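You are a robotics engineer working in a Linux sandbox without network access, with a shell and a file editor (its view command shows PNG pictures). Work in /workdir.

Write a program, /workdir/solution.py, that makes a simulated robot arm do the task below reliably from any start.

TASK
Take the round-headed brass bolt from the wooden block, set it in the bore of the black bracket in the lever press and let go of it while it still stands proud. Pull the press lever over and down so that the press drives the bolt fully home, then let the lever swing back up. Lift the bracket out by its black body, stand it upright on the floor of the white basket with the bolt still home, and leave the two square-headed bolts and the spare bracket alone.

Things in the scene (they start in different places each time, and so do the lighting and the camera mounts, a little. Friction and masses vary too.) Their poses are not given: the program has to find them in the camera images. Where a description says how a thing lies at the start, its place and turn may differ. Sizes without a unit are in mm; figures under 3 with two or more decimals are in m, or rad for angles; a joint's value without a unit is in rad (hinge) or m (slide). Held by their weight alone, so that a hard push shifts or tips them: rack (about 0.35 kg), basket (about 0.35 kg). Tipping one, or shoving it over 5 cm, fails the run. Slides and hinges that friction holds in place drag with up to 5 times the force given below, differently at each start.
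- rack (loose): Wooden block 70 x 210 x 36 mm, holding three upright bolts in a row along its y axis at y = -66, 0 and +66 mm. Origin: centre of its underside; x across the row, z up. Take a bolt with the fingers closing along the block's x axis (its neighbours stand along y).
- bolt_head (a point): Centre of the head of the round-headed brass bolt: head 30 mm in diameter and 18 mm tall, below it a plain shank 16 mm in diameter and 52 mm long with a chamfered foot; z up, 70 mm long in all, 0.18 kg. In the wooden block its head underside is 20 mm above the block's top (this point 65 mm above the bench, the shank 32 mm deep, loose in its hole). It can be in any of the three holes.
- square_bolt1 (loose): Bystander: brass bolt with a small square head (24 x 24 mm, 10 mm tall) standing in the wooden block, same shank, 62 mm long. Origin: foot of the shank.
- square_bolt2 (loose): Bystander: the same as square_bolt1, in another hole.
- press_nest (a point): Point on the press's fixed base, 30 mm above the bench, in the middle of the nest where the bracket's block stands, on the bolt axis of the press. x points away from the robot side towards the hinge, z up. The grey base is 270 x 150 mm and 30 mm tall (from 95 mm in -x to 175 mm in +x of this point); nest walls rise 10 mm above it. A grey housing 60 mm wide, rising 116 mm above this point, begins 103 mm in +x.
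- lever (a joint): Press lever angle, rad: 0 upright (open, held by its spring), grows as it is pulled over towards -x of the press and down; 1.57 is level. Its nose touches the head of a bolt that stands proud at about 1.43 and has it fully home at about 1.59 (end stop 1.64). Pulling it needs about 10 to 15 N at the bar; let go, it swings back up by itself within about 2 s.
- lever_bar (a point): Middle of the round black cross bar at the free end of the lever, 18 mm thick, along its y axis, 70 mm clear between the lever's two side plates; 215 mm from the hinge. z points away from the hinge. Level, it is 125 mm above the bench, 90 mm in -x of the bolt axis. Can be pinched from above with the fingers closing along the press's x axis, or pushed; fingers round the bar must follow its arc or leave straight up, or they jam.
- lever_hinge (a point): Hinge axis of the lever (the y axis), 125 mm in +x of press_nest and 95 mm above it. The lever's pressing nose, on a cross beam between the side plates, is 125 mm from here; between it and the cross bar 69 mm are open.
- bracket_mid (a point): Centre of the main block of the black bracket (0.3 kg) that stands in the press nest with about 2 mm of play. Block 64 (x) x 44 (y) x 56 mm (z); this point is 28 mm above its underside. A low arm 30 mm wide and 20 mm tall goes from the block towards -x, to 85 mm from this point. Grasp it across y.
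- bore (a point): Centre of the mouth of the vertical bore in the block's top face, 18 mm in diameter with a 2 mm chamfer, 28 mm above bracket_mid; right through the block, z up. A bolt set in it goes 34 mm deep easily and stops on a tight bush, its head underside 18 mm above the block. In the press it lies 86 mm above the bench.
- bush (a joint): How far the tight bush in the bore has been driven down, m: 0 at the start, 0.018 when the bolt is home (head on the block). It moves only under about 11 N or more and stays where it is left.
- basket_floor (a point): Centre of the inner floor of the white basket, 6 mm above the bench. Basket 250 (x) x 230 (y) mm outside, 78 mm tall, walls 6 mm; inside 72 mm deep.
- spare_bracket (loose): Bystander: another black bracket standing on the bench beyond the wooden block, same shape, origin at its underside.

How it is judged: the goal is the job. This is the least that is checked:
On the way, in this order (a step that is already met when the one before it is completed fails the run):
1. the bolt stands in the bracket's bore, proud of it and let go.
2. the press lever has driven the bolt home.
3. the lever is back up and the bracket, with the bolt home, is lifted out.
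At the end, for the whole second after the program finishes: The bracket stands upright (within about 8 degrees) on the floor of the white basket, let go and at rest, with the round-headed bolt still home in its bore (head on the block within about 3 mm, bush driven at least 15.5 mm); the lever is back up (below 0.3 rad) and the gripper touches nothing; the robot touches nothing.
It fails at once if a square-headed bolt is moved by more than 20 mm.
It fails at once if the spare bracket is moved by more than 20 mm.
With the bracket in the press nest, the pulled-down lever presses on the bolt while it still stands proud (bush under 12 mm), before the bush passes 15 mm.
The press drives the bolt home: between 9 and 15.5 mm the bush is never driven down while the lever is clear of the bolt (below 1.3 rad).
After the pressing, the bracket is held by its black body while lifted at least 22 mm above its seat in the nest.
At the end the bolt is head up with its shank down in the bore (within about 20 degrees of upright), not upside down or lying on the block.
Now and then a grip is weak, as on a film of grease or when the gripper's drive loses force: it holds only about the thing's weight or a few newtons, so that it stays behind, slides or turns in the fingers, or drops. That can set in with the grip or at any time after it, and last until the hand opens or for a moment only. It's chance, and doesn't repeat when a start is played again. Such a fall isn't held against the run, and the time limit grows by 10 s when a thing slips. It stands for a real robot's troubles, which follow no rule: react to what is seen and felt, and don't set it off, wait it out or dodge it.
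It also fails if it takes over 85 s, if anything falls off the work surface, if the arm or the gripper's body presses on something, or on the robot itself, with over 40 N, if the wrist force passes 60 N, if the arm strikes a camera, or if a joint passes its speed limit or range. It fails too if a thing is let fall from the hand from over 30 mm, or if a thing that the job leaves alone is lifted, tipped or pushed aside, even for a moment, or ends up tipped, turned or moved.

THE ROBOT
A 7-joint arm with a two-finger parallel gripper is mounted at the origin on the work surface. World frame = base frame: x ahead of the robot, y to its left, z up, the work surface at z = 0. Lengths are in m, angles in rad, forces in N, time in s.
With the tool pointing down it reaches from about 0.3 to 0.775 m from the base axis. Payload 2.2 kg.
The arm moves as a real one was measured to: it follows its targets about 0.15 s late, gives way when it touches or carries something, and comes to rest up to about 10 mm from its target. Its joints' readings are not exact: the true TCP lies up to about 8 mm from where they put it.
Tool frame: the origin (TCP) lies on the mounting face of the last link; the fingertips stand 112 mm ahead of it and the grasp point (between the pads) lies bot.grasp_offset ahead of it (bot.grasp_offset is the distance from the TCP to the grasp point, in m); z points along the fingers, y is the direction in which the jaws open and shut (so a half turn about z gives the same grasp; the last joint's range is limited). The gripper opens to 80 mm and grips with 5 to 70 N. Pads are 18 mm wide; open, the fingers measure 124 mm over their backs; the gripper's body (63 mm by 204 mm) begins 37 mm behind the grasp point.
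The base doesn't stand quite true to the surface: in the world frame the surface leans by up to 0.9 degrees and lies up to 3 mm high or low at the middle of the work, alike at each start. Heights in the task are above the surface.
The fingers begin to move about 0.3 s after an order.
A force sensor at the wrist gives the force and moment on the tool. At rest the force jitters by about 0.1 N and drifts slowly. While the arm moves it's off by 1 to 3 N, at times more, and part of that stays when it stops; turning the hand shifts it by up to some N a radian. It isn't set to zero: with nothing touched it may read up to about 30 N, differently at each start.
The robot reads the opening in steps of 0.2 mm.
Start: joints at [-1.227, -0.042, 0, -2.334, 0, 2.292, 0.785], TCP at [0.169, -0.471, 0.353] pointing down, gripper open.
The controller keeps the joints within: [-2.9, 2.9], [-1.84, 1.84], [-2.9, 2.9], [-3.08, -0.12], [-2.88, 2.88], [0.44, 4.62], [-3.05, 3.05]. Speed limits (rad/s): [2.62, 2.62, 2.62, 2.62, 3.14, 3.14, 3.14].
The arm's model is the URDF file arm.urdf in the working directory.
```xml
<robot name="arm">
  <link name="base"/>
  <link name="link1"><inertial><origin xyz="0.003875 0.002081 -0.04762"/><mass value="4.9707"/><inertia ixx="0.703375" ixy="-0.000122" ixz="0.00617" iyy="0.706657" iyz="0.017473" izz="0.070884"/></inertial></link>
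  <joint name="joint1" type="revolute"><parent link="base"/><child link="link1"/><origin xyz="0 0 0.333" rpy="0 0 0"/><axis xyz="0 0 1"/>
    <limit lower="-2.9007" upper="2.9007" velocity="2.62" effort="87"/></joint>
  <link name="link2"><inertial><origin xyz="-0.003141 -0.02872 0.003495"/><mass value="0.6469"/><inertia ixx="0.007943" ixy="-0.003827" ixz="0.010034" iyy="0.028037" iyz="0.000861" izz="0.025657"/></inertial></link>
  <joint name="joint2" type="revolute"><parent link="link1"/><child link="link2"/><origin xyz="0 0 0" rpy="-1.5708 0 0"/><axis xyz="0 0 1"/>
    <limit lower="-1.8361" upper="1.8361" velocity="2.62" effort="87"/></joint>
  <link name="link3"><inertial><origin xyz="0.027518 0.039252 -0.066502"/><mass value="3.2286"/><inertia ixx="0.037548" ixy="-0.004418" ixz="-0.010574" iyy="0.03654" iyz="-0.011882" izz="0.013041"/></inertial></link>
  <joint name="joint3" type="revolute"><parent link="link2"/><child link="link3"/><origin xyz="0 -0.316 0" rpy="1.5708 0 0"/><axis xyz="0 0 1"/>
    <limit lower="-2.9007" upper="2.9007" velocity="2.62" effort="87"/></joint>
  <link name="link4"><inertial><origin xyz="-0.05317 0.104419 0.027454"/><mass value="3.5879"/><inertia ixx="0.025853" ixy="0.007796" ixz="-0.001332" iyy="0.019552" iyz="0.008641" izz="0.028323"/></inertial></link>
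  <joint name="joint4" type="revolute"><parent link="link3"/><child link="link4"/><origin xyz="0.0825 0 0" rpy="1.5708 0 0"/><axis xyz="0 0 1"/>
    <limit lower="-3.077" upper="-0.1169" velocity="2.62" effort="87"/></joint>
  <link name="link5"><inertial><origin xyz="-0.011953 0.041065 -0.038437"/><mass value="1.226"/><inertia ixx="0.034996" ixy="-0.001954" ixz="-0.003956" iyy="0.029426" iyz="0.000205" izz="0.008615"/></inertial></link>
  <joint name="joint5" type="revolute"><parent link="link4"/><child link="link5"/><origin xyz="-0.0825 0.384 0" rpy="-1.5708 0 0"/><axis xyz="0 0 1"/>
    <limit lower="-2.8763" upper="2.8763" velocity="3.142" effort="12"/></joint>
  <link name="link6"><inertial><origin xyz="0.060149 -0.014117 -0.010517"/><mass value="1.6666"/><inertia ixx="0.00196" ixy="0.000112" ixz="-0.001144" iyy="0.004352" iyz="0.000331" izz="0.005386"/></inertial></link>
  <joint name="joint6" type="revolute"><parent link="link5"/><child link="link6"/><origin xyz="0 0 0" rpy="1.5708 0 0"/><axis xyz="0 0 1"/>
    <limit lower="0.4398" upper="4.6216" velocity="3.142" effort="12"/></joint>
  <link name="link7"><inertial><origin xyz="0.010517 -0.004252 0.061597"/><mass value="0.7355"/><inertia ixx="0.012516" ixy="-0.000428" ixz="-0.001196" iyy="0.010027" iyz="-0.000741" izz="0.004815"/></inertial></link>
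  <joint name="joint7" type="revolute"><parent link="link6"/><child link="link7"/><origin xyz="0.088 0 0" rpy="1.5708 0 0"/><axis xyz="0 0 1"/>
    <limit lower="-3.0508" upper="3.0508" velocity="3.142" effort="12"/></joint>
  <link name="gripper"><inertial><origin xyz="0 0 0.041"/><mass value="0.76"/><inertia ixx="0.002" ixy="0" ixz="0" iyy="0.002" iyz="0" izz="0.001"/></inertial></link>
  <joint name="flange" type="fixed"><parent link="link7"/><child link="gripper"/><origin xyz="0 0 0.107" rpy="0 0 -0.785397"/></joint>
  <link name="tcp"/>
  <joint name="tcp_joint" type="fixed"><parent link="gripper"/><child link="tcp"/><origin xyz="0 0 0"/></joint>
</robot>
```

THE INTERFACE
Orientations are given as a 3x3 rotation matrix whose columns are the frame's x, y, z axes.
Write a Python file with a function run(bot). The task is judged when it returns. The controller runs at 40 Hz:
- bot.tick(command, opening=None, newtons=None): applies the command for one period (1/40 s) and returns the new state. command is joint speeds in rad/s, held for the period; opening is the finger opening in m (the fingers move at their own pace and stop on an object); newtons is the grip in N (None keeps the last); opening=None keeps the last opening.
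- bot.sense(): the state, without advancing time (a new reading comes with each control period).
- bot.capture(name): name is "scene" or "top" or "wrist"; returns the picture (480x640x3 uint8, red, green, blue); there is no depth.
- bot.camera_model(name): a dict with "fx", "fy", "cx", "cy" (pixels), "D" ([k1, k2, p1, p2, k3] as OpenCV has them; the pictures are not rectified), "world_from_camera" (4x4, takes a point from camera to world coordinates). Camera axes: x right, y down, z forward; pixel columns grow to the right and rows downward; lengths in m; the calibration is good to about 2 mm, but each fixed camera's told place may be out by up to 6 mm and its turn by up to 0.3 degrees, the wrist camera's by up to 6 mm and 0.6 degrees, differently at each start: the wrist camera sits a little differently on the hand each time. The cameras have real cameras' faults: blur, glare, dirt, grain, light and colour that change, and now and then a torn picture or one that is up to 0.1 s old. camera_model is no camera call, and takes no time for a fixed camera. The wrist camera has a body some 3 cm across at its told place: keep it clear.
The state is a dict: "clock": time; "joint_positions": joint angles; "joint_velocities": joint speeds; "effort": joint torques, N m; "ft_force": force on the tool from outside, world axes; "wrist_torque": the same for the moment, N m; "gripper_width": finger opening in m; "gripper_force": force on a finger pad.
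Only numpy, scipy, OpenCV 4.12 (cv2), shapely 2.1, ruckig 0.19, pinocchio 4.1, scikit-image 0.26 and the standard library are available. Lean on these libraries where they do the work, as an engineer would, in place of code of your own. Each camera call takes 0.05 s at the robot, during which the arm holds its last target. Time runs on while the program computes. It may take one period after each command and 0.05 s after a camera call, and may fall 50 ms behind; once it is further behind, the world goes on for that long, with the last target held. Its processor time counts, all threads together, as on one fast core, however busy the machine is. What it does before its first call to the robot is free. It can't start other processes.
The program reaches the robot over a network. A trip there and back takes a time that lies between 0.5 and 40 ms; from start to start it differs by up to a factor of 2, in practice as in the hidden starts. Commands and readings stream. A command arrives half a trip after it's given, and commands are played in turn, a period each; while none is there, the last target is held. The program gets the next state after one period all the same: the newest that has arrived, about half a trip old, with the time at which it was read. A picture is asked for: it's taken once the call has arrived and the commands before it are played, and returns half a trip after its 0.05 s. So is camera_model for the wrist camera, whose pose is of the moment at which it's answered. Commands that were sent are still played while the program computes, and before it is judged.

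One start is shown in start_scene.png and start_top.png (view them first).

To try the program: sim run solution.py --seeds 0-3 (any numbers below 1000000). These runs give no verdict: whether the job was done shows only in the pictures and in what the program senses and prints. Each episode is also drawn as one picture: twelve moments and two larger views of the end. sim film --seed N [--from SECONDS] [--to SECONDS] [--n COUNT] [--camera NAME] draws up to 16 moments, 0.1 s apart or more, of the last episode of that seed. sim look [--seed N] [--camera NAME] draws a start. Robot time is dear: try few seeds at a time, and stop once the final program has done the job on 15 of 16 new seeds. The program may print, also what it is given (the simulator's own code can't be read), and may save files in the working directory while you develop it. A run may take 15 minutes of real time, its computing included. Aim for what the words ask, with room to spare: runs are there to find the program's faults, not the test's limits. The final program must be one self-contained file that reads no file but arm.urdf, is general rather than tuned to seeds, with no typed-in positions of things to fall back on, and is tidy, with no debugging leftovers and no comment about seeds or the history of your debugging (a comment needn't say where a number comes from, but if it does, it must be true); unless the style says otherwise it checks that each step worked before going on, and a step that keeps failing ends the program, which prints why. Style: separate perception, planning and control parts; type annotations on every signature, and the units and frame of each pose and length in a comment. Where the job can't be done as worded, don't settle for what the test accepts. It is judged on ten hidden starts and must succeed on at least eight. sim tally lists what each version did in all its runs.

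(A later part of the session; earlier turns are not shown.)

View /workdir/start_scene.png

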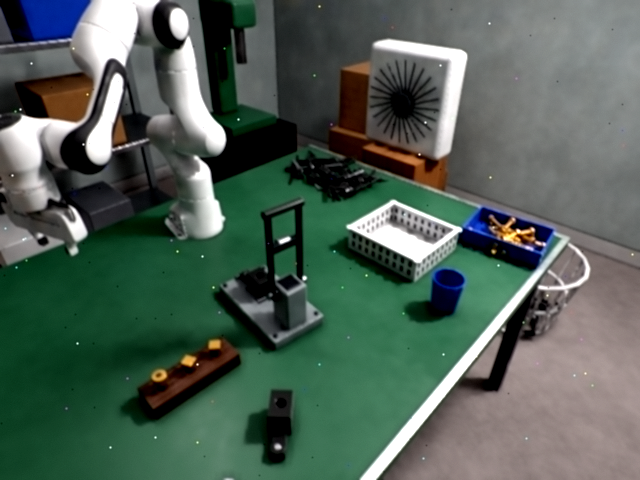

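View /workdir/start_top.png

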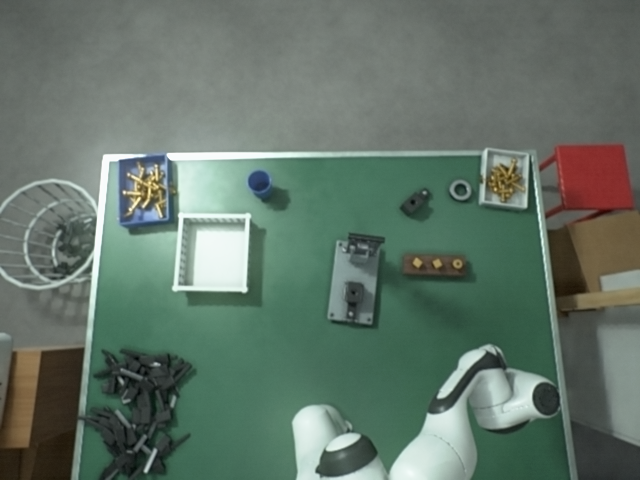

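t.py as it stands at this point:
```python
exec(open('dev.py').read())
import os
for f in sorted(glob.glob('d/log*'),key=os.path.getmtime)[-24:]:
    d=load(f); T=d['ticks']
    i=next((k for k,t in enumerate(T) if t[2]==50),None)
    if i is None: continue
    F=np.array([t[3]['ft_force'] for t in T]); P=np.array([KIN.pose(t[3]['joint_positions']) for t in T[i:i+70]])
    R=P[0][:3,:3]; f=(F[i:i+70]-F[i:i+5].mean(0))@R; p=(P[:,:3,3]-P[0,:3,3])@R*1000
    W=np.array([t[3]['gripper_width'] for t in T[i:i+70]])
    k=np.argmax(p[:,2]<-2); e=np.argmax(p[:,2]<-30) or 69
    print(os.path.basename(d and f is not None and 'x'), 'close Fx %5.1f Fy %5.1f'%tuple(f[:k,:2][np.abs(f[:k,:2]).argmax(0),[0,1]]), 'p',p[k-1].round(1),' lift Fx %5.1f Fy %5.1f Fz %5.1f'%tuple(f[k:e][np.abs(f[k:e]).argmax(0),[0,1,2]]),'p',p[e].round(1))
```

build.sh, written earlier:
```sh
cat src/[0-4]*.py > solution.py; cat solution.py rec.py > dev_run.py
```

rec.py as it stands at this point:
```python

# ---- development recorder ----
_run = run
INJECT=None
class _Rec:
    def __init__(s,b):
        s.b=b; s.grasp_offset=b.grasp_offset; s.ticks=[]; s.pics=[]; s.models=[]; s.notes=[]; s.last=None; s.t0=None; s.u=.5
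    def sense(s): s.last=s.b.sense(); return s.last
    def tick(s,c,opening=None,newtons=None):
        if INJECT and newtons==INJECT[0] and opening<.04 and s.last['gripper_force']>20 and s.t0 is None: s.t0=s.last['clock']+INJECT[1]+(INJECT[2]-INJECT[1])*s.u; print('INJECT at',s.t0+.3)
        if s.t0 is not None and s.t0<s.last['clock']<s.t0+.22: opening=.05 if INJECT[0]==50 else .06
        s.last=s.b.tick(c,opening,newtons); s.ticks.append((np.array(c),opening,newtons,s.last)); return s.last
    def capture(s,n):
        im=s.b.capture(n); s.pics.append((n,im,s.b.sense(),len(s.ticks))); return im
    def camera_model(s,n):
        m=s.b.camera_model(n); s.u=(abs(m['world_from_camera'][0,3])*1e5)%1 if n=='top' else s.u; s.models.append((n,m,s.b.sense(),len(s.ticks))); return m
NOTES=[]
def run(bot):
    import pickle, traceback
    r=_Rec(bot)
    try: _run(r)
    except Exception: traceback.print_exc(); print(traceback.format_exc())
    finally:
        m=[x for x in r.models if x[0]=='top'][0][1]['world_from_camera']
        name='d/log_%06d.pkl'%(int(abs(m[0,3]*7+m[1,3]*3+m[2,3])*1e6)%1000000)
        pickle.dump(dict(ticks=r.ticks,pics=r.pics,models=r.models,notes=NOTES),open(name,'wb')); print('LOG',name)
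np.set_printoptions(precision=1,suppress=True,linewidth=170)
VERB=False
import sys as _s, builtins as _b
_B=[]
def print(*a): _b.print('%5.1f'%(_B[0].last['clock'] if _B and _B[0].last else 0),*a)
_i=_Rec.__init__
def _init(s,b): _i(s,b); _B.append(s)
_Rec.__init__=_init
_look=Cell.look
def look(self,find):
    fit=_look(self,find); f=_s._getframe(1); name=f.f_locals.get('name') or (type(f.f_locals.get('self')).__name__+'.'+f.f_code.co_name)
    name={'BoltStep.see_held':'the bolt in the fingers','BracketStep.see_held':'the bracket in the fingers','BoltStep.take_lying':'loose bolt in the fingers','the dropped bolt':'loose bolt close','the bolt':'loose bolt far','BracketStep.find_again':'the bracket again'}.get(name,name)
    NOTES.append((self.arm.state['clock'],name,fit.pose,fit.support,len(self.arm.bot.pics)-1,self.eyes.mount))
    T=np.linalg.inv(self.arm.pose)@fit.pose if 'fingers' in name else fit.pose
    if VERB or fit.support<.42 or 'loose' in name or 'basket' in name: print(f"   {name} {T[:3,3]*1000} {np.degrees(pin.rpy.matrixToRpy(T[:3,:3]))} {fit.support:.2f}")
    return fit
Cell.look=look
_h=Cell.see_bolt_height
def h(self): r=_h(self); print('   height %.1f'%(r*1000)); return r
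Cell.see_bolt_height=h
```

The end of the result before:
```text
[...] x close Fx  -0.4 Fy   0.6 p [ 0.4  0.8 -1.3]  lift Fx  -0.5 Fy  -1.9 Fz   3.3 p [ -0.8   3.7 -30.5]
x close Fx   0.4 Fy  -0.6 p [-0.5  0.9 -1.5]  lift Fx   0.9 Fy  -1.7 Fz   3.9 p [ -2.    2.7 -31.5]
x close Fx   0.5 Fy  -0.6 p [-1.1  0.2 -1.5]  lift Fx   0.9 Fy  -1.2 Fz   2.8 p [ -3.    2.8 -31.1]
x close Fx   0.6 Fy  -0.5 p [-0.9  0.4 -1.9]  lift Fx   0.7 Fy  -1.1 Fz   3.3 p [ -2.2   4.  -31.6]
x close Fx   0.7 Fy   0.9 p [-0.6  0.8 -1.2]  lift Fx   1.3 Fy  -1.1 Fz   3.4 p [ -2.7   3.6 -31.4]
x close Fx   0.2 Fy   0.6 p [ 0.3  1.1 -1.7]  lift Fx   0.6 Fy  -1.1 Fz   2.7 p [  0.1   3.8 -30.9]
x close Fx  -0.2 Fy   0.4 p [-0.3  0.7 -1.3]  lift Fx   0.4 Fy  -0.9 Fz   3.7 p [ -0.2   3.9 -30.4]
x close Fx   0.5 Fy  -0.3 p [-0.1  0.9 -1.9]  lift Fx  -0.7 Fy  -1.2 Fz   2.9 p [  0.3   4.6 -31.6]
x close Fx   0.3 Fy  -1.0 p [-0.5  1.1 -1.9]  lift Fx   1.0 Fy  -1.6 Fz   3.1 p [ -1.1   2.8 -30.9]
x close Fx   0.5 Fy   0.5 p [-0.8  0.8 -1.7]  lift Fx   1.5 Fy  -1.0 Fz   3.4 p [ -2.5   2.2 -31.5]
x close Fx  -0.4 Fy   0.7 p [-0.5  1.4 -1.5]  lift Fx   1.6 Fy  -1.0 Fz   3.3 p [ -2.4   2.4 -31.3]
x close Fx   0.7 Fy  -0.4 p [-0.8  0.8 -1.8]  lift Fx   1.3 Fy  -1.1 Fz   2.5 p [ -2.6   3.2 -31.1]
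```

```bash
cd /workdir && python - <<'E'
p='rec.py'; s=open(p).read()
s=s.replace("    finally:\n","    finally:\n        for n in ('top','top','top'): r.capture(n)\n")
s=s.replace("    try: _run(r)\n","    r.capture('top'); r.capture('top')\n    try: _run(r)\n")
open(p,'w').write(s)
E
sh build.sh; sim run dev_run.py --seeds 32-33; sim tally | tail -2
```

```text
seed 32: ran (39.53 s, 0.8 s of it while the program computed)
  peaks (forces smoothed over 0.04 s; joint_speed as a share of its limit): {'wrist_N': 35.72, 'joint_speed': 0.64}
  printed:
      0.1 Done: find the rack, the press and the basket
     15.2    height 17.7
     15.2 Done: set the bolt in the bore
     16.8 Done: find the lever upright
     25.4 Done: let the lever back up
     27.2    height 1.0
     27.2 Done: press the bolt home
     34.2    the bracket in the fingers [ 2.4  0.4 46. ] [-179.5   -0.4 -179.9] 0.42
     38.0    the bracket in the basket [480.5 422.9   9.9] [ 0.4  0.1 -6.5] 0.74
     38.0 Done: stand the bracket in the basket
     38.0 LOG d/log_762442.pkl
seed 33: ran (37.92 s, 0.77 s of it while the program computed)
  peaks (forces smoothed over 0.04 s; joint_speed as a share of its limit): {'wrist_N': 31.01, 'joint_speed': 0.61}
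  printed:
      0.1 Done: find the rack, the press and the basket
     13.4    height 15.6
     13.4 Done: set the bolt in the bore
     15.0 Done: find the lever upright
     24.0 Done: let the lever back up
     25.8    height -1.2
     25.8 Done: press the bolt home
     29.2    the bracket in the fingers [ 1.   0.  45.3] [ 179.9    0.2 -179.4] 0.41
     32.5    the bracket in the fingers [ 0.8 -0.1 47.5] [ 179.7    0.9 -179.9] 0.41
     36.4    the bracket in the basket [482.3 254.6  11. ] [ 0.3 -0.1 -6.4] 0.74
     36.4 Done: stand the bracket in the basket
     36.4 LOG d/log_785328.pkl
seed 32 drawn, picture: /workdir/pics/film_41_32.png
seed 33 drawn, picture: /workdir/pics/film_41_33.png
2 run
version 11, dev_run.py: 2 runs, on seeds 32-33; peak wrist force 36 N, highest fall 2 mm, largest shift of a thing to be left alone 3 mm
The program as it stands hasn't run.
```

```bash
cd /workdir && cat > shift.py <<'E'
exec(open('dev.py').read())
ims=[]
for n in sys.argv[1:]:
    d=load(n); tops=[p[1] for p in d['pics'] if p[0]=='top']; m=[x for x in d['models'] if x[0]=='top'][0][1]
    a=np.median(tops[:3],0).astype(np.float32); b=np.median(tops[-3:],0).astype(np.float32)
    v=View(a,m,m['world_from_camera']); rack=[x for x in d['notes'] if x[1]=='the rack'][0][2]
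    out=[]
    g=np.stack([*np.meshgrid(np.arange(-.07,.07,.0005),np.arange(-.14,.14,.0005)),np.full((560,280),.036)],-1)[:560,:280]
    uv=v.project(apply(rack,g)).astype(np.float32)
    A,B=[cv2.remap(x,uv,None,cv2.INTER_CUBIC) for x in (a,b)]
    for im in (a,b):
        r=find_rack(View(prep(im),m,m['world_from_camera']),rack,[]) 
        r=fit_edges(View(prep(im),m,m['world_from_camera']),rectangle(-.035,.035,.105,.036,.014),rack,(.012,.012,0,0,0,.03)); out.append(r.pose)
    D=np.linalg.inv(out[0])@out[1]; print(n,'rack shift',D[:2,3]*1000,'turn',np.degrees(yaw_of(D)))
    ims+= [np.clip(x,0,255).astype(np.uint8)[...,::-1] for x in (A,B,128+2*(B-A))]
tile(ims,6)
E
python shift.py 762442 785328
```

View /workdir/m.png

```text
762442 rack shift [ 1.47 18.1 ] turn -1.2416321626499967
785328 rack shift [ 1.37 -0.21] turn -0.1076687882299728
```

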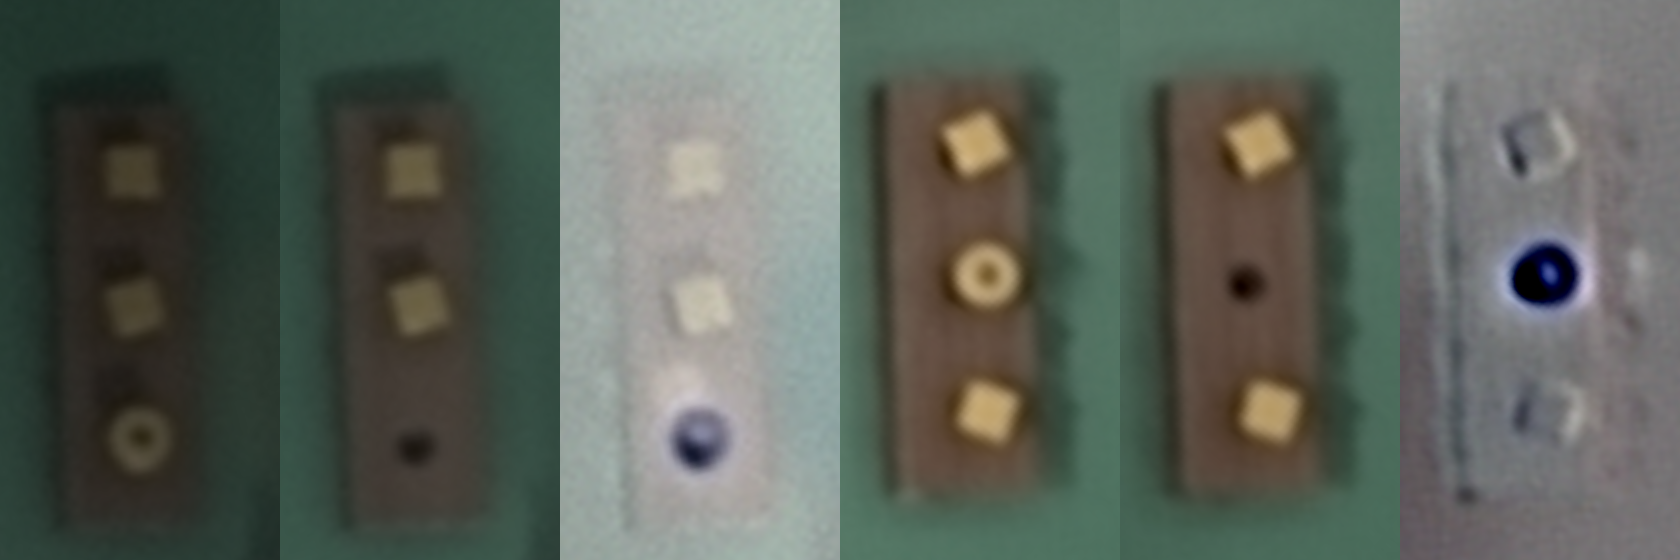

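```bash
cd /workdir && cat > t.py <<'E'
exec(open('dev.py').read())
import os
for f in sorted(glob.glob('d/log*'),key=os.path.getmtime)[-int(sys.argv[1]):]:
    d=load(f); T=d['ticks']
    i=next((k for k,t in enumerate(T) if t[2]==50),None)
    Q=np.array([t[3]['joint_positions'] for t in T[i-40:i+100]]); P=np.array([KIN.pose(q) for q in Q]); F=np.array([t[3]['ft_force'] for t in T[i-40:i+100]])
    C=np.cumsum([t[0] for t in T],0)[i-40:i+100]/40+np.array(T[0][3]['joint_positions'])
    b=np.arctan2(P[40,1,3],P[40,0,3]); R=pose_at(yaw=b)[:3,:3]
    p=(P[:,:3,3]-P[40,:3,3])@R*1000; f=(F-F[40:45].mean(0))@R
    print(f[0].size and 'r=%.2f'%np.hypot(*P[40,:2,3]))
    for k in range(0,140,int(sys.argv[2])): print('%5.2f'%((k-40)/40),p[k].round(1),'rot',(pin.log3(P[k,:3,:3]@P[40,:3,:3].T)@R*57.3).round(1),'F',f[k].round(1),'w %.1f'%(T[i-40+k][3]['gripper_width']*1000),((C[k]-Q[k])*1000).round(0))
E
python t.py 2 3
```

```text
r=0.68
-1.00 [-0.6 -0.  29.5] rot [ 0.2  0.5 -0.1] F [ 0.2 -0.3  0.2] w 55.0 [ -2.   8.   5.   8. -25.  17.  25.]
-0.93 [ 0.  -0.  30.1] rot [ 0.2  0.5 -0.1] F [0.1 0.  0.1] w 55.0 [ -3.   4.   5.   1. -26.  20.  25.]
-0.85 [ 0.2 -0.1 30.2] rot [ 0.1  0.4 -0.1] F [-0.2  0.1 -0. ] w 55.0 [ -3.   0.   6.  -5. -26.  22.  25.]
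-0.78 [ 0.2 -0.1 30.2] rot [ 0.1  0.4 -0.1] F [-0.1 -0.1 -0.2] w 55.0 [ -4.  11.   6.   2. -26.  27.  25.]
-0.70 [ 0.3 -0.2 30.2] rot [ 0.1  0.4 -0. ] F [ 0.  -0.2  0.1] w 55.0 [ -4.  24.   6.   8. -27.  35.  26.]
-0.62 [ 0.3 -0.2 29. ] rot [ 0.1  0.4 -0. ] F [-0.2 -0.1  0.7] w 55.0 [ -4.  36.   6.  17. -27.  38.  26.]
-0.55 [ 0.2 -0.2 25.1] rot [ 0.1  0.4 -0. ] F [-0.2  0.   0.4] w 55.0 [ -4.  38.   6.  17. -27.  42.  27.]
-0.47 [-0.  -0.2 19. ] rot [ 0.1  0.3 -0. ] F [ 0.  -0.4 -0.2] w 55.0 [ -3.  38.   5.  18. -27.  41.  27.]
-0.40 [-0.3 -0.1 12.1] rot [ 0.   0.3 -0. ] F [ 0.1 -0.1  0.2] w 55.0 [ -3.  31.   5.  17. -26.  36.  27.]
-0.33 [-0.5 -0.   5.8] rot [ 0.   0.2 -0. ] F [ 0.1  0.1 -1.1] w 55.0 [ -3.  20.   5.  13. -26.  27.  26.]
-0.25 [-0.6  0.   1.3] rot [ 0.   0.2 -0. ] F [-0.2  0.4 -1. ] w 55.0 [ -3.  12.   5.  12. -25.  20.  26.]
-0.17 [-0.5  0.  -0.3] rot [ 0.   0.1 -0. ] F [ 0.  -0.  -0.4] w 55.0 [ -3.  11.   5.  12. -25.  17.  25.]
-0.10 [-0.2  0.  -0.1] rot [ 0.  0. -0.] F [ 0.1 -0.   0.2] w 55.0 [ -4.  10.   5.  10. -25.  18.  25.]
-0.03 [0. 0. 0.] rot [ 0. -0. -0.] F [ 0.   0.1 -0.1] w 55.0 [ -4.   8.   6.   6. -26.  18.  25.]
 0.05 [ 0. -0.  0.] rot [-0. -0.  0.] F [-0.1  0.  -0.1] w 55.0 [ -4.   7.   5.   5. -26.  20.  26.]
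 0.12 [ 0.1 -0.   0.1] rot [-0. -0.  0.] F [ 0.1 -0.2  0.1] w 55.0 [ -4.   6.   5.   3. -26.  20.  25.]
 0.20 [ 0.2 -0.1  0.1] rot [-0.  -0.1  0. ] F [-0.1 -0.2 -0. ] w 55.0 [ -4.   6.   5.   3. -26.  20.  25.]
 0.28 [ 0.2 -0.1  0.1] rot [-0.  -0.1  0. ] F [-0.1  0.1 -0. ] w 55.0 [ -4.   5.   5.   2. -25.  19.  25.]
 0.35 [ 0.2 -0.1  0.1] rot [-0.1 -0.1  0. ] F [-0.  -0.1 -0. ] w 51.0 [ -4.   5.   5.   2. -25.  20.  25.]
 0.42 [ 0.2 -0.1  0.1] rot [-0.1 -0.1  0. ] F [-0.1  0.   0.1] w 44.2 [ -4.   5.   5.   1. -25.  20.  24.]
 0.50 [ 0.2 -0.1  0.1] rot [-0.1 -0.1  0. ] F [ 0.1 -0.1 -0. ] w 36.8 [ -4.   4.   5.   1. -25.  20.  24.]
 0.57 [ 0.2 -0.1  0.1] rot [-0.1 -0.1  0. ] F [-0.4  0.1  0.2] w 29.5 [ -4.   4.   5.  -0. -25.  20.  24.]
 0.65 [ 0.3 -0.1  0.1] rot [-0.1 -0.1  0. ] F [-0.2 -0.1  0.1] w 29.1 [ -4.   4.   5.  -0. -24.  20.  23.]
 0.72 [ 0.2 -0.1  0.1] rot [-0.1 -0.1  0. ] F [-0.2 -0.2 -0.1] w 29.1 [ -3. -13.   5. -12. -24.  11.  23.]
 0.80 [ 0.3 -0.1  0.2] rot [-0.1 -0.1  0. ] F [-0.  -0.1 -1.3] w 29.1 [ -0. -34.   2. -25. -19.  -5.  18.]
 0.88 [ 0.7 -0.1  1.1] rot [-0.1 -0.2  0. ] F [-0.   0.5 -2.8] w 29.1 [  0. -48.   2. -30.  -9. -16.   7.]
 0.95 [ 1.9 -0.1  4.7] rot [-0.1 -0.4  0. ] F [-1.9  0.5 -3.1] w 29.1 [  1. -52.   1. -29.   1. -28.  -9.]
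 1.02 [ 2.7 -0.  10.7] rot [-0.1 -0.7  0. ] F [-1.2  0.1 -2.7] w 29.1 [  1. -50.   1. -22.   4. -40. -17.]
 1.10 [ 2.9  0.1 18. ] rot [-0.1 -0.8  0. ] F [-1.9  0.4 -2.9] w 29.1 [  1. -42.   1. -16.   4. -42. -17.]
 1.18 [ 2.9  0.2 25.5] rot [-0.1 -0.7  0. ] F [-1.8 -0.4 -2. ] w 29.1 [  1. -28.   1. -10.   5. -34. -18.]
 1.25 [ 3.3  0.4 31.7] rot [-0.1 -0.8  0. ] F [ 0.3 -0.1 -0.8] w 29.1 [  1. -17.   1.  -7.   5. -28. -18.]
 1.32 [ 3.5  0.6 35. ] rot [-0.1 -0.8  0. ] F [ 0.   0.  -0.9] w 29.1 [  0. -12.   1.  -4.   6. -31. -19.]
 1.40 [ 3.   0.6 35.2] rot [-0.2 -0.7  0. ] F [-0.1 -0.  -2.2] w 29.1 [  0. -21.   1. -14.   6. -23. -18.]
 1.48 [ 2.4  0.6 34.9] rot [-0.2 -0.5  0. ] F [-0.1 -0.1 -2.2] w 29.1 [  1. -39.   1. -23.   7. -28. -19.]
 1.55 [ 2.8  0.6 36.1] rot [-0.2 -0.6  0. ] F [-0.1  0.1 -3.2] w 29.1 [  2. -65.   1. -31.   9. -49. -20.]
 1.62 [ 3.5  0.8 41.2] rot [-0.2 -0.8  0. ] F [-0.3 -1.  -3.7] w 29.1 [  3. -81.   0. -31.  10. -70. -20.]
 1.70 [ 3.8  1.  52.4] rot [-0.2 -0.9  0.1] F [ 0.5 -0.4 -2.8] w 29.1 [  3. -72.   0.  -5.  11. -92. -21.]
 1.77 [ 3.7  1.5 68.4] rot [-0.3 -0.9  0.1] F [-0.4 -0.1 -2.1] w 29.1 [  3. -61.   0.   4.  12. -92. -21.]
 1.85 [ 3.3  2.  86.4] rot [-0.3 -0.8  0.1] F [-0.3 -0.1 -1.1] w 29.1 [  3. -42.  -0.  11.  12. -81. -21.]
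 1.93 [  2.6   2.5 102.5] rot [-0.4 -0.8  0.1] F [-0.2  0.2 -1.4] w 29.1 [  2. -18.  -0.  14.  13. -59. -21.]
 2.00 [  1.6   2.9 113.6] rot [-0.4 -0.7  0.1] F [-0.2  0.1 -0.2] w 29.1 [  1.  -4.  -0.  12.  13. -39. -22.]
 2.08 [  0.7   3.  118. ] rot [-0.4 -0.5  0.1] F [-0.5 -0.1 -0.4] w 29.1 [  1.  -1.  -0.   9.  15. -30. -22.]
 2.15 [  0.2   3.  118. ] rot [-0.5 -0.4  0.1] F [-0.4 -0.5 -2.1] w 29.1 [  1.  -6.  -0.   6.  16. -28. -23.]
 2.23 [ -0.    3.  117.9] rot [-0.5 -0.4  0.1] F [-0.   0.  -1.7] w 29.1 [  4. -40.  -1. -53.  15.  15. -41.]
 2.30 [ -0.8   3.3 117.4] rot [-0.5 -0.3  0.4] F [ 0.9 -0.3 -1.3] w 29.1 [  12.  -88.   -2. -126.   15.   48.  -95.]
 2.38 [ -5.8   4.9 115.8] rot [-0.5  0.2  1.7] F [ 1.2 -0.4 -1.6] w 29.1 [  21. -139.   -4. -208.   15.   94. -172.]
 2.45 [-16.3   9.2 114.2] rot [-0.4  0.8  4.8] F [ 1.6 -1.2 -2.3] w 29.1 [  32. -180.   -6. -271.   16.  133. -249.]
r=0.55
-1.00 [-0.9 -2.3 30.4] rot [ 0.1  0.  -0.2] F [ 0.1 -0.   0.2] w 55.0 [ 20.  -7. -19.  -9. -24.  16.  25.]
-0.93 [-0.9 -2.2 30.4] rot [ 0.1  0.  -0.1] F [ 0.1 -0.   0.3] w 55.0 [ 17.  -9. -16.  -9. -24.  13.  25.]
-0.85 [-0.9 -2.  30.4] rot [ 0.1  0.  -0.1] F [ 0.1 -0.   0.3] w 55.0 [ 15.  10. -15.  -0. -25.  30.  26.]
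-0.78 [-0.9 -2.1 30.4] rot [ 0.1  0.  -0.1] F [-0.1  0.   0.4] w 55.0 [ 17.  28. -16.  11. -25.  36.  27.]
-0.70 [-1.1 -2.  29.6] rot [ 0.1  0.1 -0.1] F [-0.3  0.1  1. ] w 55.0 [ 16.  43. -14.  18. -26.  44.  29.]
-0.62 [-1.4 -1.8 26.5] rot [ 0.1  0.1 -0. ] F [ 0.2 -0.   0.9] w 55.0 [ 16.  48. -13.  19. -26.  49.  31.]
-0.55 [-1.7 -1.4 21.1] rot [ 0.1  0.1 -0. ] F [ 0.  -0.4  0.9] w 55.0 [ 14.  49. -12.  20. -27.  50.  31.]
-0.47 [-1.8 -1.  14.8] rot [0.  0.2 0. ] F [-0.1 -0.1  0.4] w 55.0 [ 13.  45. -11.  20. -26.  47.  31.]
-0.40 [-1.8 -0.5  8.3] rot [0.  0.2 0. ] F [-0.1 -0.4  0.1] w 55.0 [ 12.  32. -10.  16. -26.  38.  30.]
-0.33 [-1.5 -0.1  3. ] rot [0.  0.1 0. ] F [ 0.4 -0.4 -0.4] w 55.0 [ 10.  17.  -9.  11. -25.  27.  29.]
-0.25 [-1.  -0.   0.1] rot [0.  0.1 0. ] F [-0.1 -0.  -0.4] w 55.0 [  8.  12.  -7.  10. -25.  22.  28.]
-0.17 [-0.6  0.  -0.4] rot [0.  0.1 0. ] F [ 0.1 -0.1 -0. ] w 55.0 [  6.  13.  -5.  10. -25.  21.  28.]
-0.10 [-0.2  0.  -0.1] rot [0. 0. 0.] F [-0.1 -0.2  0.2] w 55.0 [  3.  11.  -2.   8. -25.  19.  28.]
-0.03 [ 0. -0.  0.] rot [0. 0. 0.] F [ 0.  -0.   0.1] w 55.0 [ -0.   9.   0.   7. -26.  17.  27.]
 0.05 [0. 0. 0.] rot [-0. -0.  0.] F [-0.1  0.1 -0.1] w 55.0 [ -2.  10.   2.   9. -26.  14.  28.]
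 0.12 [0. 0. 0.] rot [-0. -0. -0.] F [-0.1 -0.1  0.1] w 55.0 [ -5.  10.   4.   9. -26.  12.  27.]
 0.20 [-0. -0. -0.] rot [-0.  0. -0.] F [ 0.  -0.1  0.1] w 55.0 [ -7.  10.   7.  10. -26.  10.  27.]
 0.28 [ 0. -0.  0.] rot [-0. -0. -0.] F [-0.1 -0.1  0.1] w 55.0 [-10.  11.   9.  11. -26.   8.  27.]
 0.35 [-0. -0. -0.] rot [-0. -0. -0.] F [-0.2 -0.1  0.1] w 51.0 [-12.  11.  11.  11. -27.   7.  27.]
 0.42 [ 0. -0.  0.] rot [-0. -0. -0.] F [-0.  -0.1  0.2] w 44.2 [-14.  11.  13.  12. -27.   5.  27.]
 0.50 [ 0. -0. -0.] rot [-0. -0. -0.] F [-0.  -0.2  0.2] w 36.8 [-16.  11.  15.  12. -27.   3.  26.]
 0.57 [ 0. -0.  0.] rot [-0. -0. -0.] F [ 0.5 -0.3  0.1] w 29.5 [-18.  11.  16.  13. -27.   1.  26.]
 0.65 [ 0. -0.  0.] rot [-0. -0. -0.] F [-0.2 -0.2 -0.5] w 28.9 [-19.  11.  18.  14. -27.  -1.  26.]
 0.72 [ 0. -0.  0.] rot [-0. -0. -0.] F [ 0.  -0.1 -0. ] w 28.9 [-21.   2.  19.  10. -27.  -5.  25.]
 0.80 [ 0.2 -0.   0.1] rot [-0. -0. -0.] F [-0.3 -0.  -1.1] w 28.9 [-20. -26.  18.  -8. -22. -13.  19.]
 0.88 [0.6 0.  0.5] rot [-0.  -0.1 -0. ] F [-0.1 -0.  -2. ] w 28.9 [-14. -51.  14. -24.  -5. -23.  -1.]
 0.95 [1.5 0.  2.7] rot [-0.  -0.3 -0. ] F [-0.7 -0.3 -2.2] w 28.9 [ -4. -60.   6. -23.   5. -37. -17.]
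 1.02 [2.4 0.1 7.6] rot [-0.  -0.5  0. ] F [-1.1 -0.3 -2.5] w 28.9 [  1. -61.   2. -19.   6. -48. -17.]
 1.10 [ 3.1  0.2 14.6] rot [-0.1 -0.6  0. ] F [-0.8 -0.1 -1.4] w 28.9 [  2. -56.   2. -16.   7. -50. -18.]
 1.18 [ 3.7  0.4 22.3] rot [-0.1 -0.6  0. ] F [-0.4  0.2 -1.3] w 28.9 [  2. -41.   1. -11.   8. -43. -19.]
 1.25 [ 3.9  0.5 29.1] rot [-0.1 -0.6  0. ] F [-0.1 -0.3 -1.3] w 28.9 [  2. -24.   1.  -7.   8. -31. -19.]
 1.32 [ 4.1  0.5 33.4] rot [-0.1 -0.6  0. ] F [ 0.2  0.1 -0.6] w 28.9 [  2. -17.   1.  -5.   9. -28. -19.]
 1.40 [ 3.7  0.4 34.4] rot [-0.1 -0.5  0. ] F [ 0.4 -0.1 -0.7] w 28.9 [  2. -20.   0.  -8.  10. -24. -20.]
 1.48 [ 3.   0.4 34.1] rot [-0.1 -0.3  0. ] F [ 0.1 -0.1 -1.4] w 28.9 [  3. -39.   0. -17.  11. -26. -20.]
 1.55 [ 3.1  0.4 34.6] rot [-0.1 -0.3  0. ] F [ 0.1 -0.1 -2.5] w 28.9 [  4. -69.  -0. -24.  13. -49. -22.]
 1.62 [ 3.8  0.4 38.2] rot [-0.2 -0.5  0.1] F [ 0.  -0.2 -3. ] w 28.9 [  5. -95.  -1. -26.  15. -79. -23.]
 1.70 [ 4.3  0.4 47.4] rot [-0.2 -0.5  0.1] F [ 0.4  0.1 -3.3] w 28.9 [   6.  -94.   -1.   -7.   17. -105.  -24.]
 1.77 [ 4.6  0.6 62.1] rot [-0.3 -0.6  0.1] F [-0.6  0.  -2.4] w 28.9 [   6.  -86.   -1.    2.   19. -109.  -25.]
 1.85 [ 4.9  0.8 79.8] rot [-0.3 -0.6  0.1] F [-0.2 -0.5 -1. ] w 28.9 [  6. -66.  -2.   8.  20. -97. -25.]
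 1.93 [ 4.9  1.  96.9] rot [-0.4 -0.5  0.2] F [ 0.4 -0.2  0.3] w 28.9 [  5. -38.  -2.  11.  20. -72. -25.]
 2.00 [  4.2   1.2 110. ] rot [-0.5 -0.5  0.2] F [-0.3  0.3  0.5] w 28.9 [  5. -13.  -2.  10.  21. -43. -25.]
 2.08 [  3.2   1.3 116.8] rot [-0.5 -0.4  0.2] F [-0.3  0.3  0. ] w 28.9 [  5.  -4.  -3.   7.  22. -27. -25.]
 2.15 [  2.7   1.3 118. ] rot [-0.5 -0.3  0.2] F [ 0.4  0.2 -1.1] w 28.9 [  5.  -7.  -3.   5.  24. -24. -26.]
 2.23 [  2.3   1.3 117.8] rot [-0.5 -0.2  0.2] F [ 0.1  0.2 -1.5] w 28.9 [  6. -23.  -3. -21.  24.  -3. -36.]
 2.30 [  2.2   1.3 117.7] rot [-0.5 -0.2  0.3] F [ 0.4  0.2 -1. ] w 28.9 [  8. -44.  -4. -51.  19.  20. -80.]
 2.38 [  0.2   1.6 116.5] rot [-0.5  0.1  1.2] F [ 0.7  0.  -1.4] w 28.9 [  10.  -73.   -4.  -89.    2.   38. -152.]
 2.45 [ -5.3   2.5 114.9] rot [-0.5  0.5  3.6] F [ 1.7 -0.3 -2.4] w 28.9 [  13. -100.   -4. -124.   -1.   60. -237.]
```

```bash
cd /workdir && cat > fr.py <<'E'
exec(open('dev.py').read())
import os
from scipy.signal import savgol_filter as sg
M=KIN.model; D=KIN.data
for f in sorted(glob.glob('d/log*'),key=os.path.getmtime)[-14:]:
    d=load(f); T=d['ticks']
    Q=np.array([t[3]['joint_positions'] for t in T]); V=np.array([t[3]['joint_velocities'] for t in T]); E=np.array([t[3]['effort'] for t in T]); ck=np.array([t[3]['clock'] for t in T])
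    G=np.array([t[2] for t in T]); O=np.array([t[1] for t in T])
    C=np.cumsum([t[0] for t in T],0)/40+Q[0]
    A=sg(V,7,2,deriv=1,delta=.025,axis=0)
    tau=np.zeros_like(Q); Mi=tau.copy(); g=tau.copy()
    for k in range(3,len(T)):
        J=KIN.jacobian(Q[k],KIN.tcp); K=JOINT_STIFFNESS+J.T@TCP_STIFFNESS@J; B=JOINT_DAMPING+J.T@TCP_DAMPING@J
        tau[k]=K@(C[k-3]-Q[k])-B@V[k]; g[k]=pin.computeGeneralizedGravity(M,D,Q[k]); Mi[k]=pin.rnea(M,D,Q[k],V[k],A[k])-g[k]
    out=[];out2=[]
    for j in range(7):
        ok=(np.abs(V[:,j])>.02)&(np.abs(V).max(1)<.5)&(G==20)&(np.arange(len(T))>5)
        X=np.c_[np.sign(V[ok,j]),np.ones(ok.sum())]
        if ok.sum()<8: out.append((np.nan,)*2); out2.append(np.nan); continue
        out.append(np.linalg.lstsq(X,(tau-Mi)[ok,j],rcond=None)[0]); out2.append(np.linalg.lstsq(X,(E-g-Mi)[ok,j],rcond=None)[0][0])
    out=np.array(out); print(f[6:12],out[:,0],'bias',out[:,1],'eff',np.array(out2))
E
python fr.py
```

```text
890532 [0.91 1.32  nan 0.76 0.48 0.83 0.36] bias [-0.47 -0.47   nan  0.4  -0.48  0.01 -0.  ] eff [1.01 1.87  nan 0.72 0.51 0.73 0.37]
622552 [0.95 0.45  nan 0.57 0.48 0.44 0.35] bias [-0.33  0.45   nan  0.57 -0.48  0.44 -0.01] eff [1.02 0.52  nan 0.63 0.51 0.49 0.37]
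909836 [0.23 0.42  nan 0.62 0.5  0.88 0.36] bias [ 0.23  0.42   nan  0.58 -0.5   0.03  0.  ] eff [0.6  0.6   nan 0.78 0.52 0.83 0.37]
790406 [0.8  0.49  nan 0.7  0.49 0.44 0.36] bias [-0.36  0.49   nan  0.59 -0.49  0.44 -0.02] eff [1.07 0.57  nan 0.76 0.52 0.48 0.37]
867005 [0.89 1.34  nan 0.65 0.9  0.95 0.41] bias [-0.28 -0.4    nan  0.18 -0.08 -0.04 -0.06] eff [1.01 1.66  nan 0.68 0.91 0.92 0.37]
812190 [0.88 1.31 0.53 0.74 0.46 0.93 0.36] bias [-0.31 -0.48 -0.38  0.23 -0.46 -0.01 -0.03] eff [1.07 1.74 0.92 0.71 0.45 0.91 0.38]
577230 [0.88 0.42  nan 0.6  0.48 0.45 0.36] bias [-0.36  0.42   nan  0.49 -0.48  0.45  0.  ] eff [1.04 0.58  nan 0.75 0.51 0.46 0.37]
738606 [0.65 1.35 1.01 0.7  0.77 0.87 0.35] bias [-0.28 -0.44 -0.12  0.43 -0.18  0.   -0.03] eff [1.04 1.87 0.86 0.76 0.86 0.78 0.37]
787970 [0.95 1.27  nan 0.62 0.49 0.87 0.35] bias [-0.32 -0.53   nan  0.39 -0.49  0.07 -0.  ] eff [1.04 1.77  nan 0.7  0.51 0.81 0.37]
623081 [0.83 1.36 0.7  0.55 0.49 0.87 0.37] bias [ 0.16 -0.59  0.3   0.27 -0.49  0.04 -0.02] eff [1.1  1.63 0.83 0.65 0.5  0.82 0.38]
816936 [0.85 1.3   nan 0.7   nan 0.87 0.36] bias [-0.31 -0.49   nan  0.31   nan  0.05 -0.02] eff [1.09 1.81  nan 0.69  nan 0.82 0.37]
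730615 [0.82 1.32 0.71 0.69 0.91 0.89 0.36] bias [-0.04 -0.51  0.26  0.37 -0.12  0.07 -0.03] eff [0.92 1.86 0.88 0.7  0.91 0.82 0.37]
785328 [0.15 1.36  nan 1.08 0.47 0.86 0.35] bias [ 0.15 -0.46   nan  0.25 -0.47  0.02 -0.  ] eff [0.52 1.86  nan 0.52 0.5  0.76 0.37]
762442 [0.33 1.19 0.75 0.7  0.45 0.98 0.37] bias [ 0.33 -0.57 -0.24  0.54 -0.45  0.12 -0.01] eff [0.6  1.7  0.89 0.7  0.45 0.86 0.37]
```

```bash
cd /workdir && sed -i 's/^JOINT_FRICTION = .*/JOINT_FRICTION = np.array([0.9, 1.25, 0.8, 0.65, 0.75, 0.82, 0.35])  # N m/' src/3_control.py && sh build.sh && sim run dev_run.py --seeds 32-33 | grep -v "drawn\|Done"; sim tally | tail -2; python t.py 2 4
```

```text
seed 32: ran (45.48 s, 0.88 s of it while the program computed)
  peaks (forces smoothed over 0.04 s; joint_speed as a share of its limit): {'wrist_N': 38.05, 'joint_speed': 0.63}
  printed:
      7.1 Setback: the grip on the bolt was weak
     21.1    height 17.6
     33.6    height 0.4
     44.0    the bracket in the basket [480.4 422.9  10. ] [ 0.4  0.1 -6.5] 0.75
     44.0 LOG d/log_762442.pkl
seed 33: ran (37.38 s, 0.83 s of it while the program computed)
  peaks (forces smoothed over 0.04 s; joint_speed as a share of its limit): {'wrist_N': 32.16, 'joint_speed': 0.61}
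  printed:
     13.5    height 15.4
     25.7    height -1.1
     35.9    the bracket in the basket [482.7 252.8  10.8] [-0.9 -0.5 -6.9] 0.81
     35.9 LOG d/log_785328.pkl
2 run
version 12, dev_run.py: 2 runs, on seeds 32-33; peak wrist force 38 N, highest fall 2 mm, largest shift of a thing to be left alone 0 mm
The program as it stands hasn't run.
r=0.68
-1.00 [ 1.9  1.  29.7] rot [-0.  -0.2  0.1] F [0.2 0.1 0.3] w 55.0 [ -8.   6.  10.  10. -25.  -3.  24.]
-0.90 [ 1.9  1.  29.8] rot [-0.  -0.2  0.1] F [-0.1  0.2 -0.2] w 55.0 [-10.   0.  12.   5. -25. -10.  24.]
-0.80 [ 1.9  1.  29.8] rot [-0.  -0.2  0.1] F [ 0.1 -0.1 -0.2] w 55.0 [-13.  17.  14.  10. -26.  18.  24.]
-0.70 [ 1.7  1.  29.1] rot [-0.  -0.2  0.1] F [ 0.  -0.   0.8] w 55.0 [-15.  35.  16.  20. -27.  26.  25.]
-0.60 [ 0.6  1.  24.5] rot [-0.   0.1  0.1] F [0.2 0.2 0.7] w 55.0 [-17.  39.  18.  21. -28.  35.  25.]
-0.50 [-0.2  1.  16.3] rot [-0.   0.2  0.1] F [-0.1 -0.   0.5] w 55.0 [-20.  38.  20.  22. -29.  36.  25.]
-0.40 [-0.8  1.   7.6] rot [-0.   0.2  0.1] F [ 0.3  0.3 -0.2] w 55.0 [-22.  27.  22.  20. -28.  27.  24.]
-0.30 [-1.   0.7  1.1] rot [-0.   0.2  0. ] F [-0.1  0.3 -1. ] w 55.0 [-23.  15.  24.  17. -28.  17.  23.]
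-0.20 [-0.8  0.3 -0.7] rot [-0.   0.1  0. ] F [ 0.2  0.  -0.5] w 55.0 [-23.  15.  24.  18. -28.  13.  23.]
-0.10 [-0.2  0.1 -0.2] rot [-0.  0.  0.] F [ 0.2 -0.1 -0. ] w 55.0 [-21.  15.  23.  17. -28.   9.  23.]
 0.00 [0. 0. 0.] rot [ 0. -0. -0.] F [ 0. -0.  0.] w 55.0 [-19.  14.  21.  18. -27.   6.  23.]
 0.10 [-0.   0.2  0. ] rot [0. 0. 0.] F [-0. -0.  0.] w 55.0 [-18.  15.  19.  19. -27.   4.  23.]
 0.20 [0.  0.3 0. ] rot [ 0. -0.  0.] F [ 0.   0.1 -0.1] w 55.0 [-16.  15.  17.  19. -27.   2.  23.]
 0.30 [0.  0.3 0. ] rot [ 0. -0.  0.] F [ 0.1 -0.1  0.1] w 54.2 [-14.  15.  15.  20. -27.  -1.  23.]
 0.40 [0.  0.3 0. ] rot [ 0. -0.  0.] F [-0.   0.   0.1] w 46.6 [-12.  15.  13.  21. -26.  -3.  24.]
 0.50 [0.  0.3 0. ] rot [ 0. -0.  0.] F [ 0.   0.1 -0.1] w 36.8 [-10.  16.  10.  22. -26.  -6.  24.]
 0.60 [0.  0.3 0. ] rot [ 0. -0.  0.] F [ 0.1 -0.1 -0.3] w 29.1 [ -8.  16.   8.  23. -25.  -8.  24.]
 0.70 [0.1 0.3 0.1] rot [ 0. -0.  0.] F [ 0.3 -0.1 -0.5] w 29.1 [ -5.   8.   6.  21. -25. -18.  24.]
 0.80 [0.3 0.3 0.3] rot [ 0. -0.  0.] F [-0.   0.1 -1.8] w 29.1 [  0. -32.   1. -13. -17. -37.  18.]
 0.90 [0.6 0.2 2.1] rot [ 0.  -0.1  0. ] F [-0.1  0.2 -3.1] w 29.1 [ 10. -50.  -8. -22.   8. -47.  -1.]
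 1.00 [1.1 0.3 9.2] rot [-0.  -0.1  0. ] F [ 0.3  0.1 -2.6] w 29.1 [ 11. -51. -10. -21.  20. -49. -21.]
 1.10 [ 1.7  0.8 20.1] rot [-0.1 -0.   0. ] F [-1.1 -0.5 -2.5] w 29.1 [ 12. -42. -12. -17.  21. -46. -24.]
 1.20 [ 1.7  1.2 30.2] rot [-0.1  0.1  0. ] F [-0.2 -0.3 -0.7] w 29.1 [ 12. -23. -13. -12.  21. -31. -24.]
 1.30 [ 1.4  1.4 35.9] rot [-0.1  0.2  0.1] F [ 0.1 -0.  -0.7] w 29.1 [ 12. -16. -15. -12.  22. -23. -24.]
 1.40 [ 0.7  1.5 36. ] rot [-0.1  0.3  0. ] F [ 0.2 -0.2 -1.5] w 29.1 [ 13. -23. -16. -18.  23. -18. -24.]
 1.50 [ 0.   1.5 35.3] rot [-0.1  0.4  0.1] F [ 0.1 -0.  -2.3] w 29.1 [ 15. -48. -17. -26.  24. -31. -25.]
 1.60 [ 1.   1.5 39.3] rot [-0.1  0.1  0.1] F [ 0.5 -0.5 -3.6] w 29.1 [ 17. -78. -18. -32.  26. -60. -26.]
 1.70 [ 1.9  1.8 53.1] rot [-0.2 -0.1  0.1] F [ 0.2 -0.3 -3.3] w 29.1 [ 19. -71. -20.  -6.  28. -89. -27.]
 1.80 [ 1.8  2.6 75.1] rot [-0.2 -0.2  0. ] F [-0.6  0.3 -1.9] w 29.1 [ 19. -55. -20.   6.  28. -87. -28.]
 1.90 [ 1.2  3.5 98. ] rot [-0.2 -0.2  0. ] F [-0.2  1.2 -1.1] w 29.1 [ 18. -25. -21.  14.  26. -64. -27.]
 2.00 [  0.1   4.2 113.8] rot [-0.2 -0.1  0. ] F [-0.3  0.5  0.1] w 29.1 [ 17.  -3. -21.  12.  25. -36. -27.]
 2.10 [ -0.8   4.3 118.4] rot [-0.2  0.   0. ] F [-0.3 -0.1 -0.8] w 29.1 [ 16.  -1. -21.   9.  25. -26. -26.]
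 2.20 [ -1.1   4.1 118.1] rot [-0.2  0.1  0. ] F [-0.1  0.1 -1.8] w 29.1 [ 19. -29. -21. -45.  25.  37. -35.]
 2.30 [ -1.7   4.3 117.5] rot [-0.2  0.1  0.3] F [ 1.  -0.3 -1.1] w 29.1 [  27.  -88.  -22. -134.   23.   75.  -98.]
 2.40 [ -7.8   7.1 115. ] rot [-0.2  0.2  2.4] F [ 1.9 -0.7 -2.2] w 29.1 [  39. -155.  -23. -237.   23.  122. -201.]
r=0.55
-1.00 [-0.7 -2.6 30.7] rot [ 0.  -0.  -0.2] F [ 0.3  0.1 -0.2] w 55.0 [ 20.  -8. -20.  -7. -21.   5.  15.]
-0.90 [-0.6 -2.4 30.7] rot [ 0.  -0.  -0.1] F [ 0.2 -0.1 -0.1] w 55.0 [ 17.  -8. -17.  -6. -20.   1.  12.]
-0.80 [-0.6 -2.1 30.7] rot [ 0.  -0.  -0.1] F [ 0.1 -0.   0.2] w 55.0 [ 17.  21. -16.   5. -23.  33.  24.]
-0.70 [-0.9 -2.1 29.9] rot [ 0.   0.1 -0.1] F [ 0.1 -0.2  1.2] w 55.0 [ 16.  43. -15.  17. -25.  43.  27.]
-0.60 [-1.4 -1.8 25.2] rot [ 0.   0.1 -0.1] F [-0.2  0.1  0.6] w 55.0 [ 15.  48. -13.  19. -26.  49.  29.]
-0.50 [-1.7 -1.2 17.2] rot [ 0.   0.1 -0. ] F [0.5 0.  0.5] w 55.0 [ 14.  48. -12.  20. -26.  49.  31.]
-0.40 [-1.7 -0.6  8.5] rot [0.  0.1 0. ] F [-0.1 -0.1 -0. ] w 55.0 [ 12.  32. -10.  16. -26.  38.  30.]
-0.30 [-1.3 -0.1  1.8] rot [0.  0.1 0. ] F [ 0.3 -0.4 -0.7] w 55.0 [ 10.  15.  -9.  11. -25.  25.  29.]
-0.20 [-0.8  0.  -0.4] rot [0.  0.1 0. ] F [ 0.2 -0.2 -0.4] w 55.0 [  8.  13.  -7.  10. -24.  21.  28.]
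-0.10 [-0.2  0.  -0.1] rot [0. 0. 0.] F [-0.1  0.1  0.1] w 55.0 [  4.  10.  -3.   9. -25.  14.  28.]
 0.00 [0. 0. 0.] rot [-0.  0. -0.] F [ 0.  -0.1  0. ] w 55.0 [  1.   8.  -1.   9. -25.   7.  28.]
 0.10 [0. 0. 0.] rot [-0. -0. -0.] F [-0.1 -0.   0.1] w 55.0 [ -2.   9.   2.  11. -26.   1.  28.]
 0.20 [ 0. -0.  0.] rot [-0. -0. -0.] F [ 0.1 -0.1  0. ] w 55.0 [ -5.   9.   5.  13. -26.  -5.  27.]
 0.30 [0. 0. 0.] rot [-0. -0. -0.] F [ 0.2 -0.1  0. ] w 54.2 [ -8.   9.   8.  14. -26. -10.  27.]
 0.40 [ 0. -0.  0.] rot [-0. -0. -0.] F [ 0.1 -0.   0. ] w 46.6 [-11.   9.  11.  16. -26. -16.  27.]
 0.50 [ 0. -0.  0.] rot [-0. -0. -0.] F [ 0. -0.  0.] w 36.8 [-14.   9.  13.  18. -26. -21.  27.]
 0.60 [0. 0. 0.] rot [-0. -0. -0.] F [ 0.1 -0.1 -0.2] w 28.9 [-16.   9.  15.  19. -27. -27.  27.]
 0.70 [-0.  0.  0.] rot [-0.  0. -0.] F [ 0.3 -0.1 -0.3] w 28.9 [-17.   5.  16.  19. -27. -31.  26.]
 0.80 [0.  0.1 0.1] rot [-0.   0.1 -0. ] F [ 0.  -0.  -1.6] w 29.1 [-16. -31.  16.  -6. -18. -38.  18.]
 0.90 [0.2 0.1 1. ] rot [-0.   0.1 -0. ] F [ 0.2  0.  -1.3] w 29.3 [-20.   6.  18.   3. -21.  16.  19.]
 1.00 [0.3 0.1 1.1] rot [-0.   0.1 -0. ] F [ 0.3 -0.1 -1.2] w 29.3 [-24.  13.  21.   7. -28.  27.  25.]
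 1.10 [0.  0.  0.3] rot [-0.   0.1 -0. ] F [ 0.1 -0.1 -1.5] w 29.3 [-24.   9.  21.   6. -27.  24.  25.]
 1.20 [-0.  -0.1  0.1] rot [-0.   0.1 -0.1] F [-0.1  0.1 -0.6] w 29.5 [-23.  14.  21.   6. -27.  25.  25.]
 1.30 [-0.1 -0.1 -0. ] rot [-0.   0.2 -0.1] F [-0.  0.  1.] w 29.5 [-23.  13.  20.   5. -27.  25.  25.]
 1.40 [-0.1 -0.1 -0. ] rot [ 0.   0.2 -0.1] F [ 0.1 -0.   1. ] w 29.5 [-23.  12.  20.   4. -27.  26.  24.]
 1.50 [-0.1 -0.1 -0.1] rot [ 0.   0.2 -0.1] F [ 0.4 -0.1  0.1] w 33.5 [-23.  11.  20.   3. -27.  27.  24.]
 1.60 [-0.2 -0.2 -0.3] rot [ 0.   0.2 -0.1] F [ 0.3 -0.   0. ] w 42.6 [-23.  10.  20.   2. -27.  28.  24.]
 1.70 [-0.2 -0.2 -0.3] rot [ 0.   0.2 -0.1] F [0.4 0.1 0.1] w 49.0 [-23.   9.  20.   0. -27.  29.  23.]
 1.80 [-0.2 -0.2 -0.3] rot [ 0.   0.2 -0.1] F [0.1 0.1 0.1] w 49.9 [-23.   8.  20.  -1. -27.  30.  23.]
 1.90 [-0.2 -0.2 -0.3] rot [ 0.   0.2 -0.1] F [0.2 0.1 0.2] w 50.1 [-22. -24.  20. -15. -23.  -9.  19.]
 2.00 [-0.1 -0.1 -0. ] rot [ 0.   0.2 -0.1] F [ 0.1 -0.1 -0.5] w 50.1 [-11. -65.  13. -29.  15. -46. -17.]
 2.10 [0.7 0.1 5.1] rot [ 0.  0. -0.] F [ 0.1  0.4 -1.6] w 50.1 [  4. -86.   1. -31.  24. -70. -27.]
 2.20 [ 1.7  0.3 18.8] rot [-0.1 -0.  -0. ] F [-0.1  0.6 -0.4] w 50.1 [  5. -79.  -1. -25.  26. -71. -28.]
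 2.30 [ 2.1  0.3 36.1] rot [-0.1 -0.  -0. ] F [ 0.8 -0.6  0.8] w 50.1 [  6. -46.  -2. -16.  27. -47. -28.]
 2.40 [ 1.4  0.5 49.2] rot [-0.2  0.   0. ] F [-0.1  0.3  1.5] w 50.1 [  6. -17.  -4. -12.  26. -19. -28.]
```

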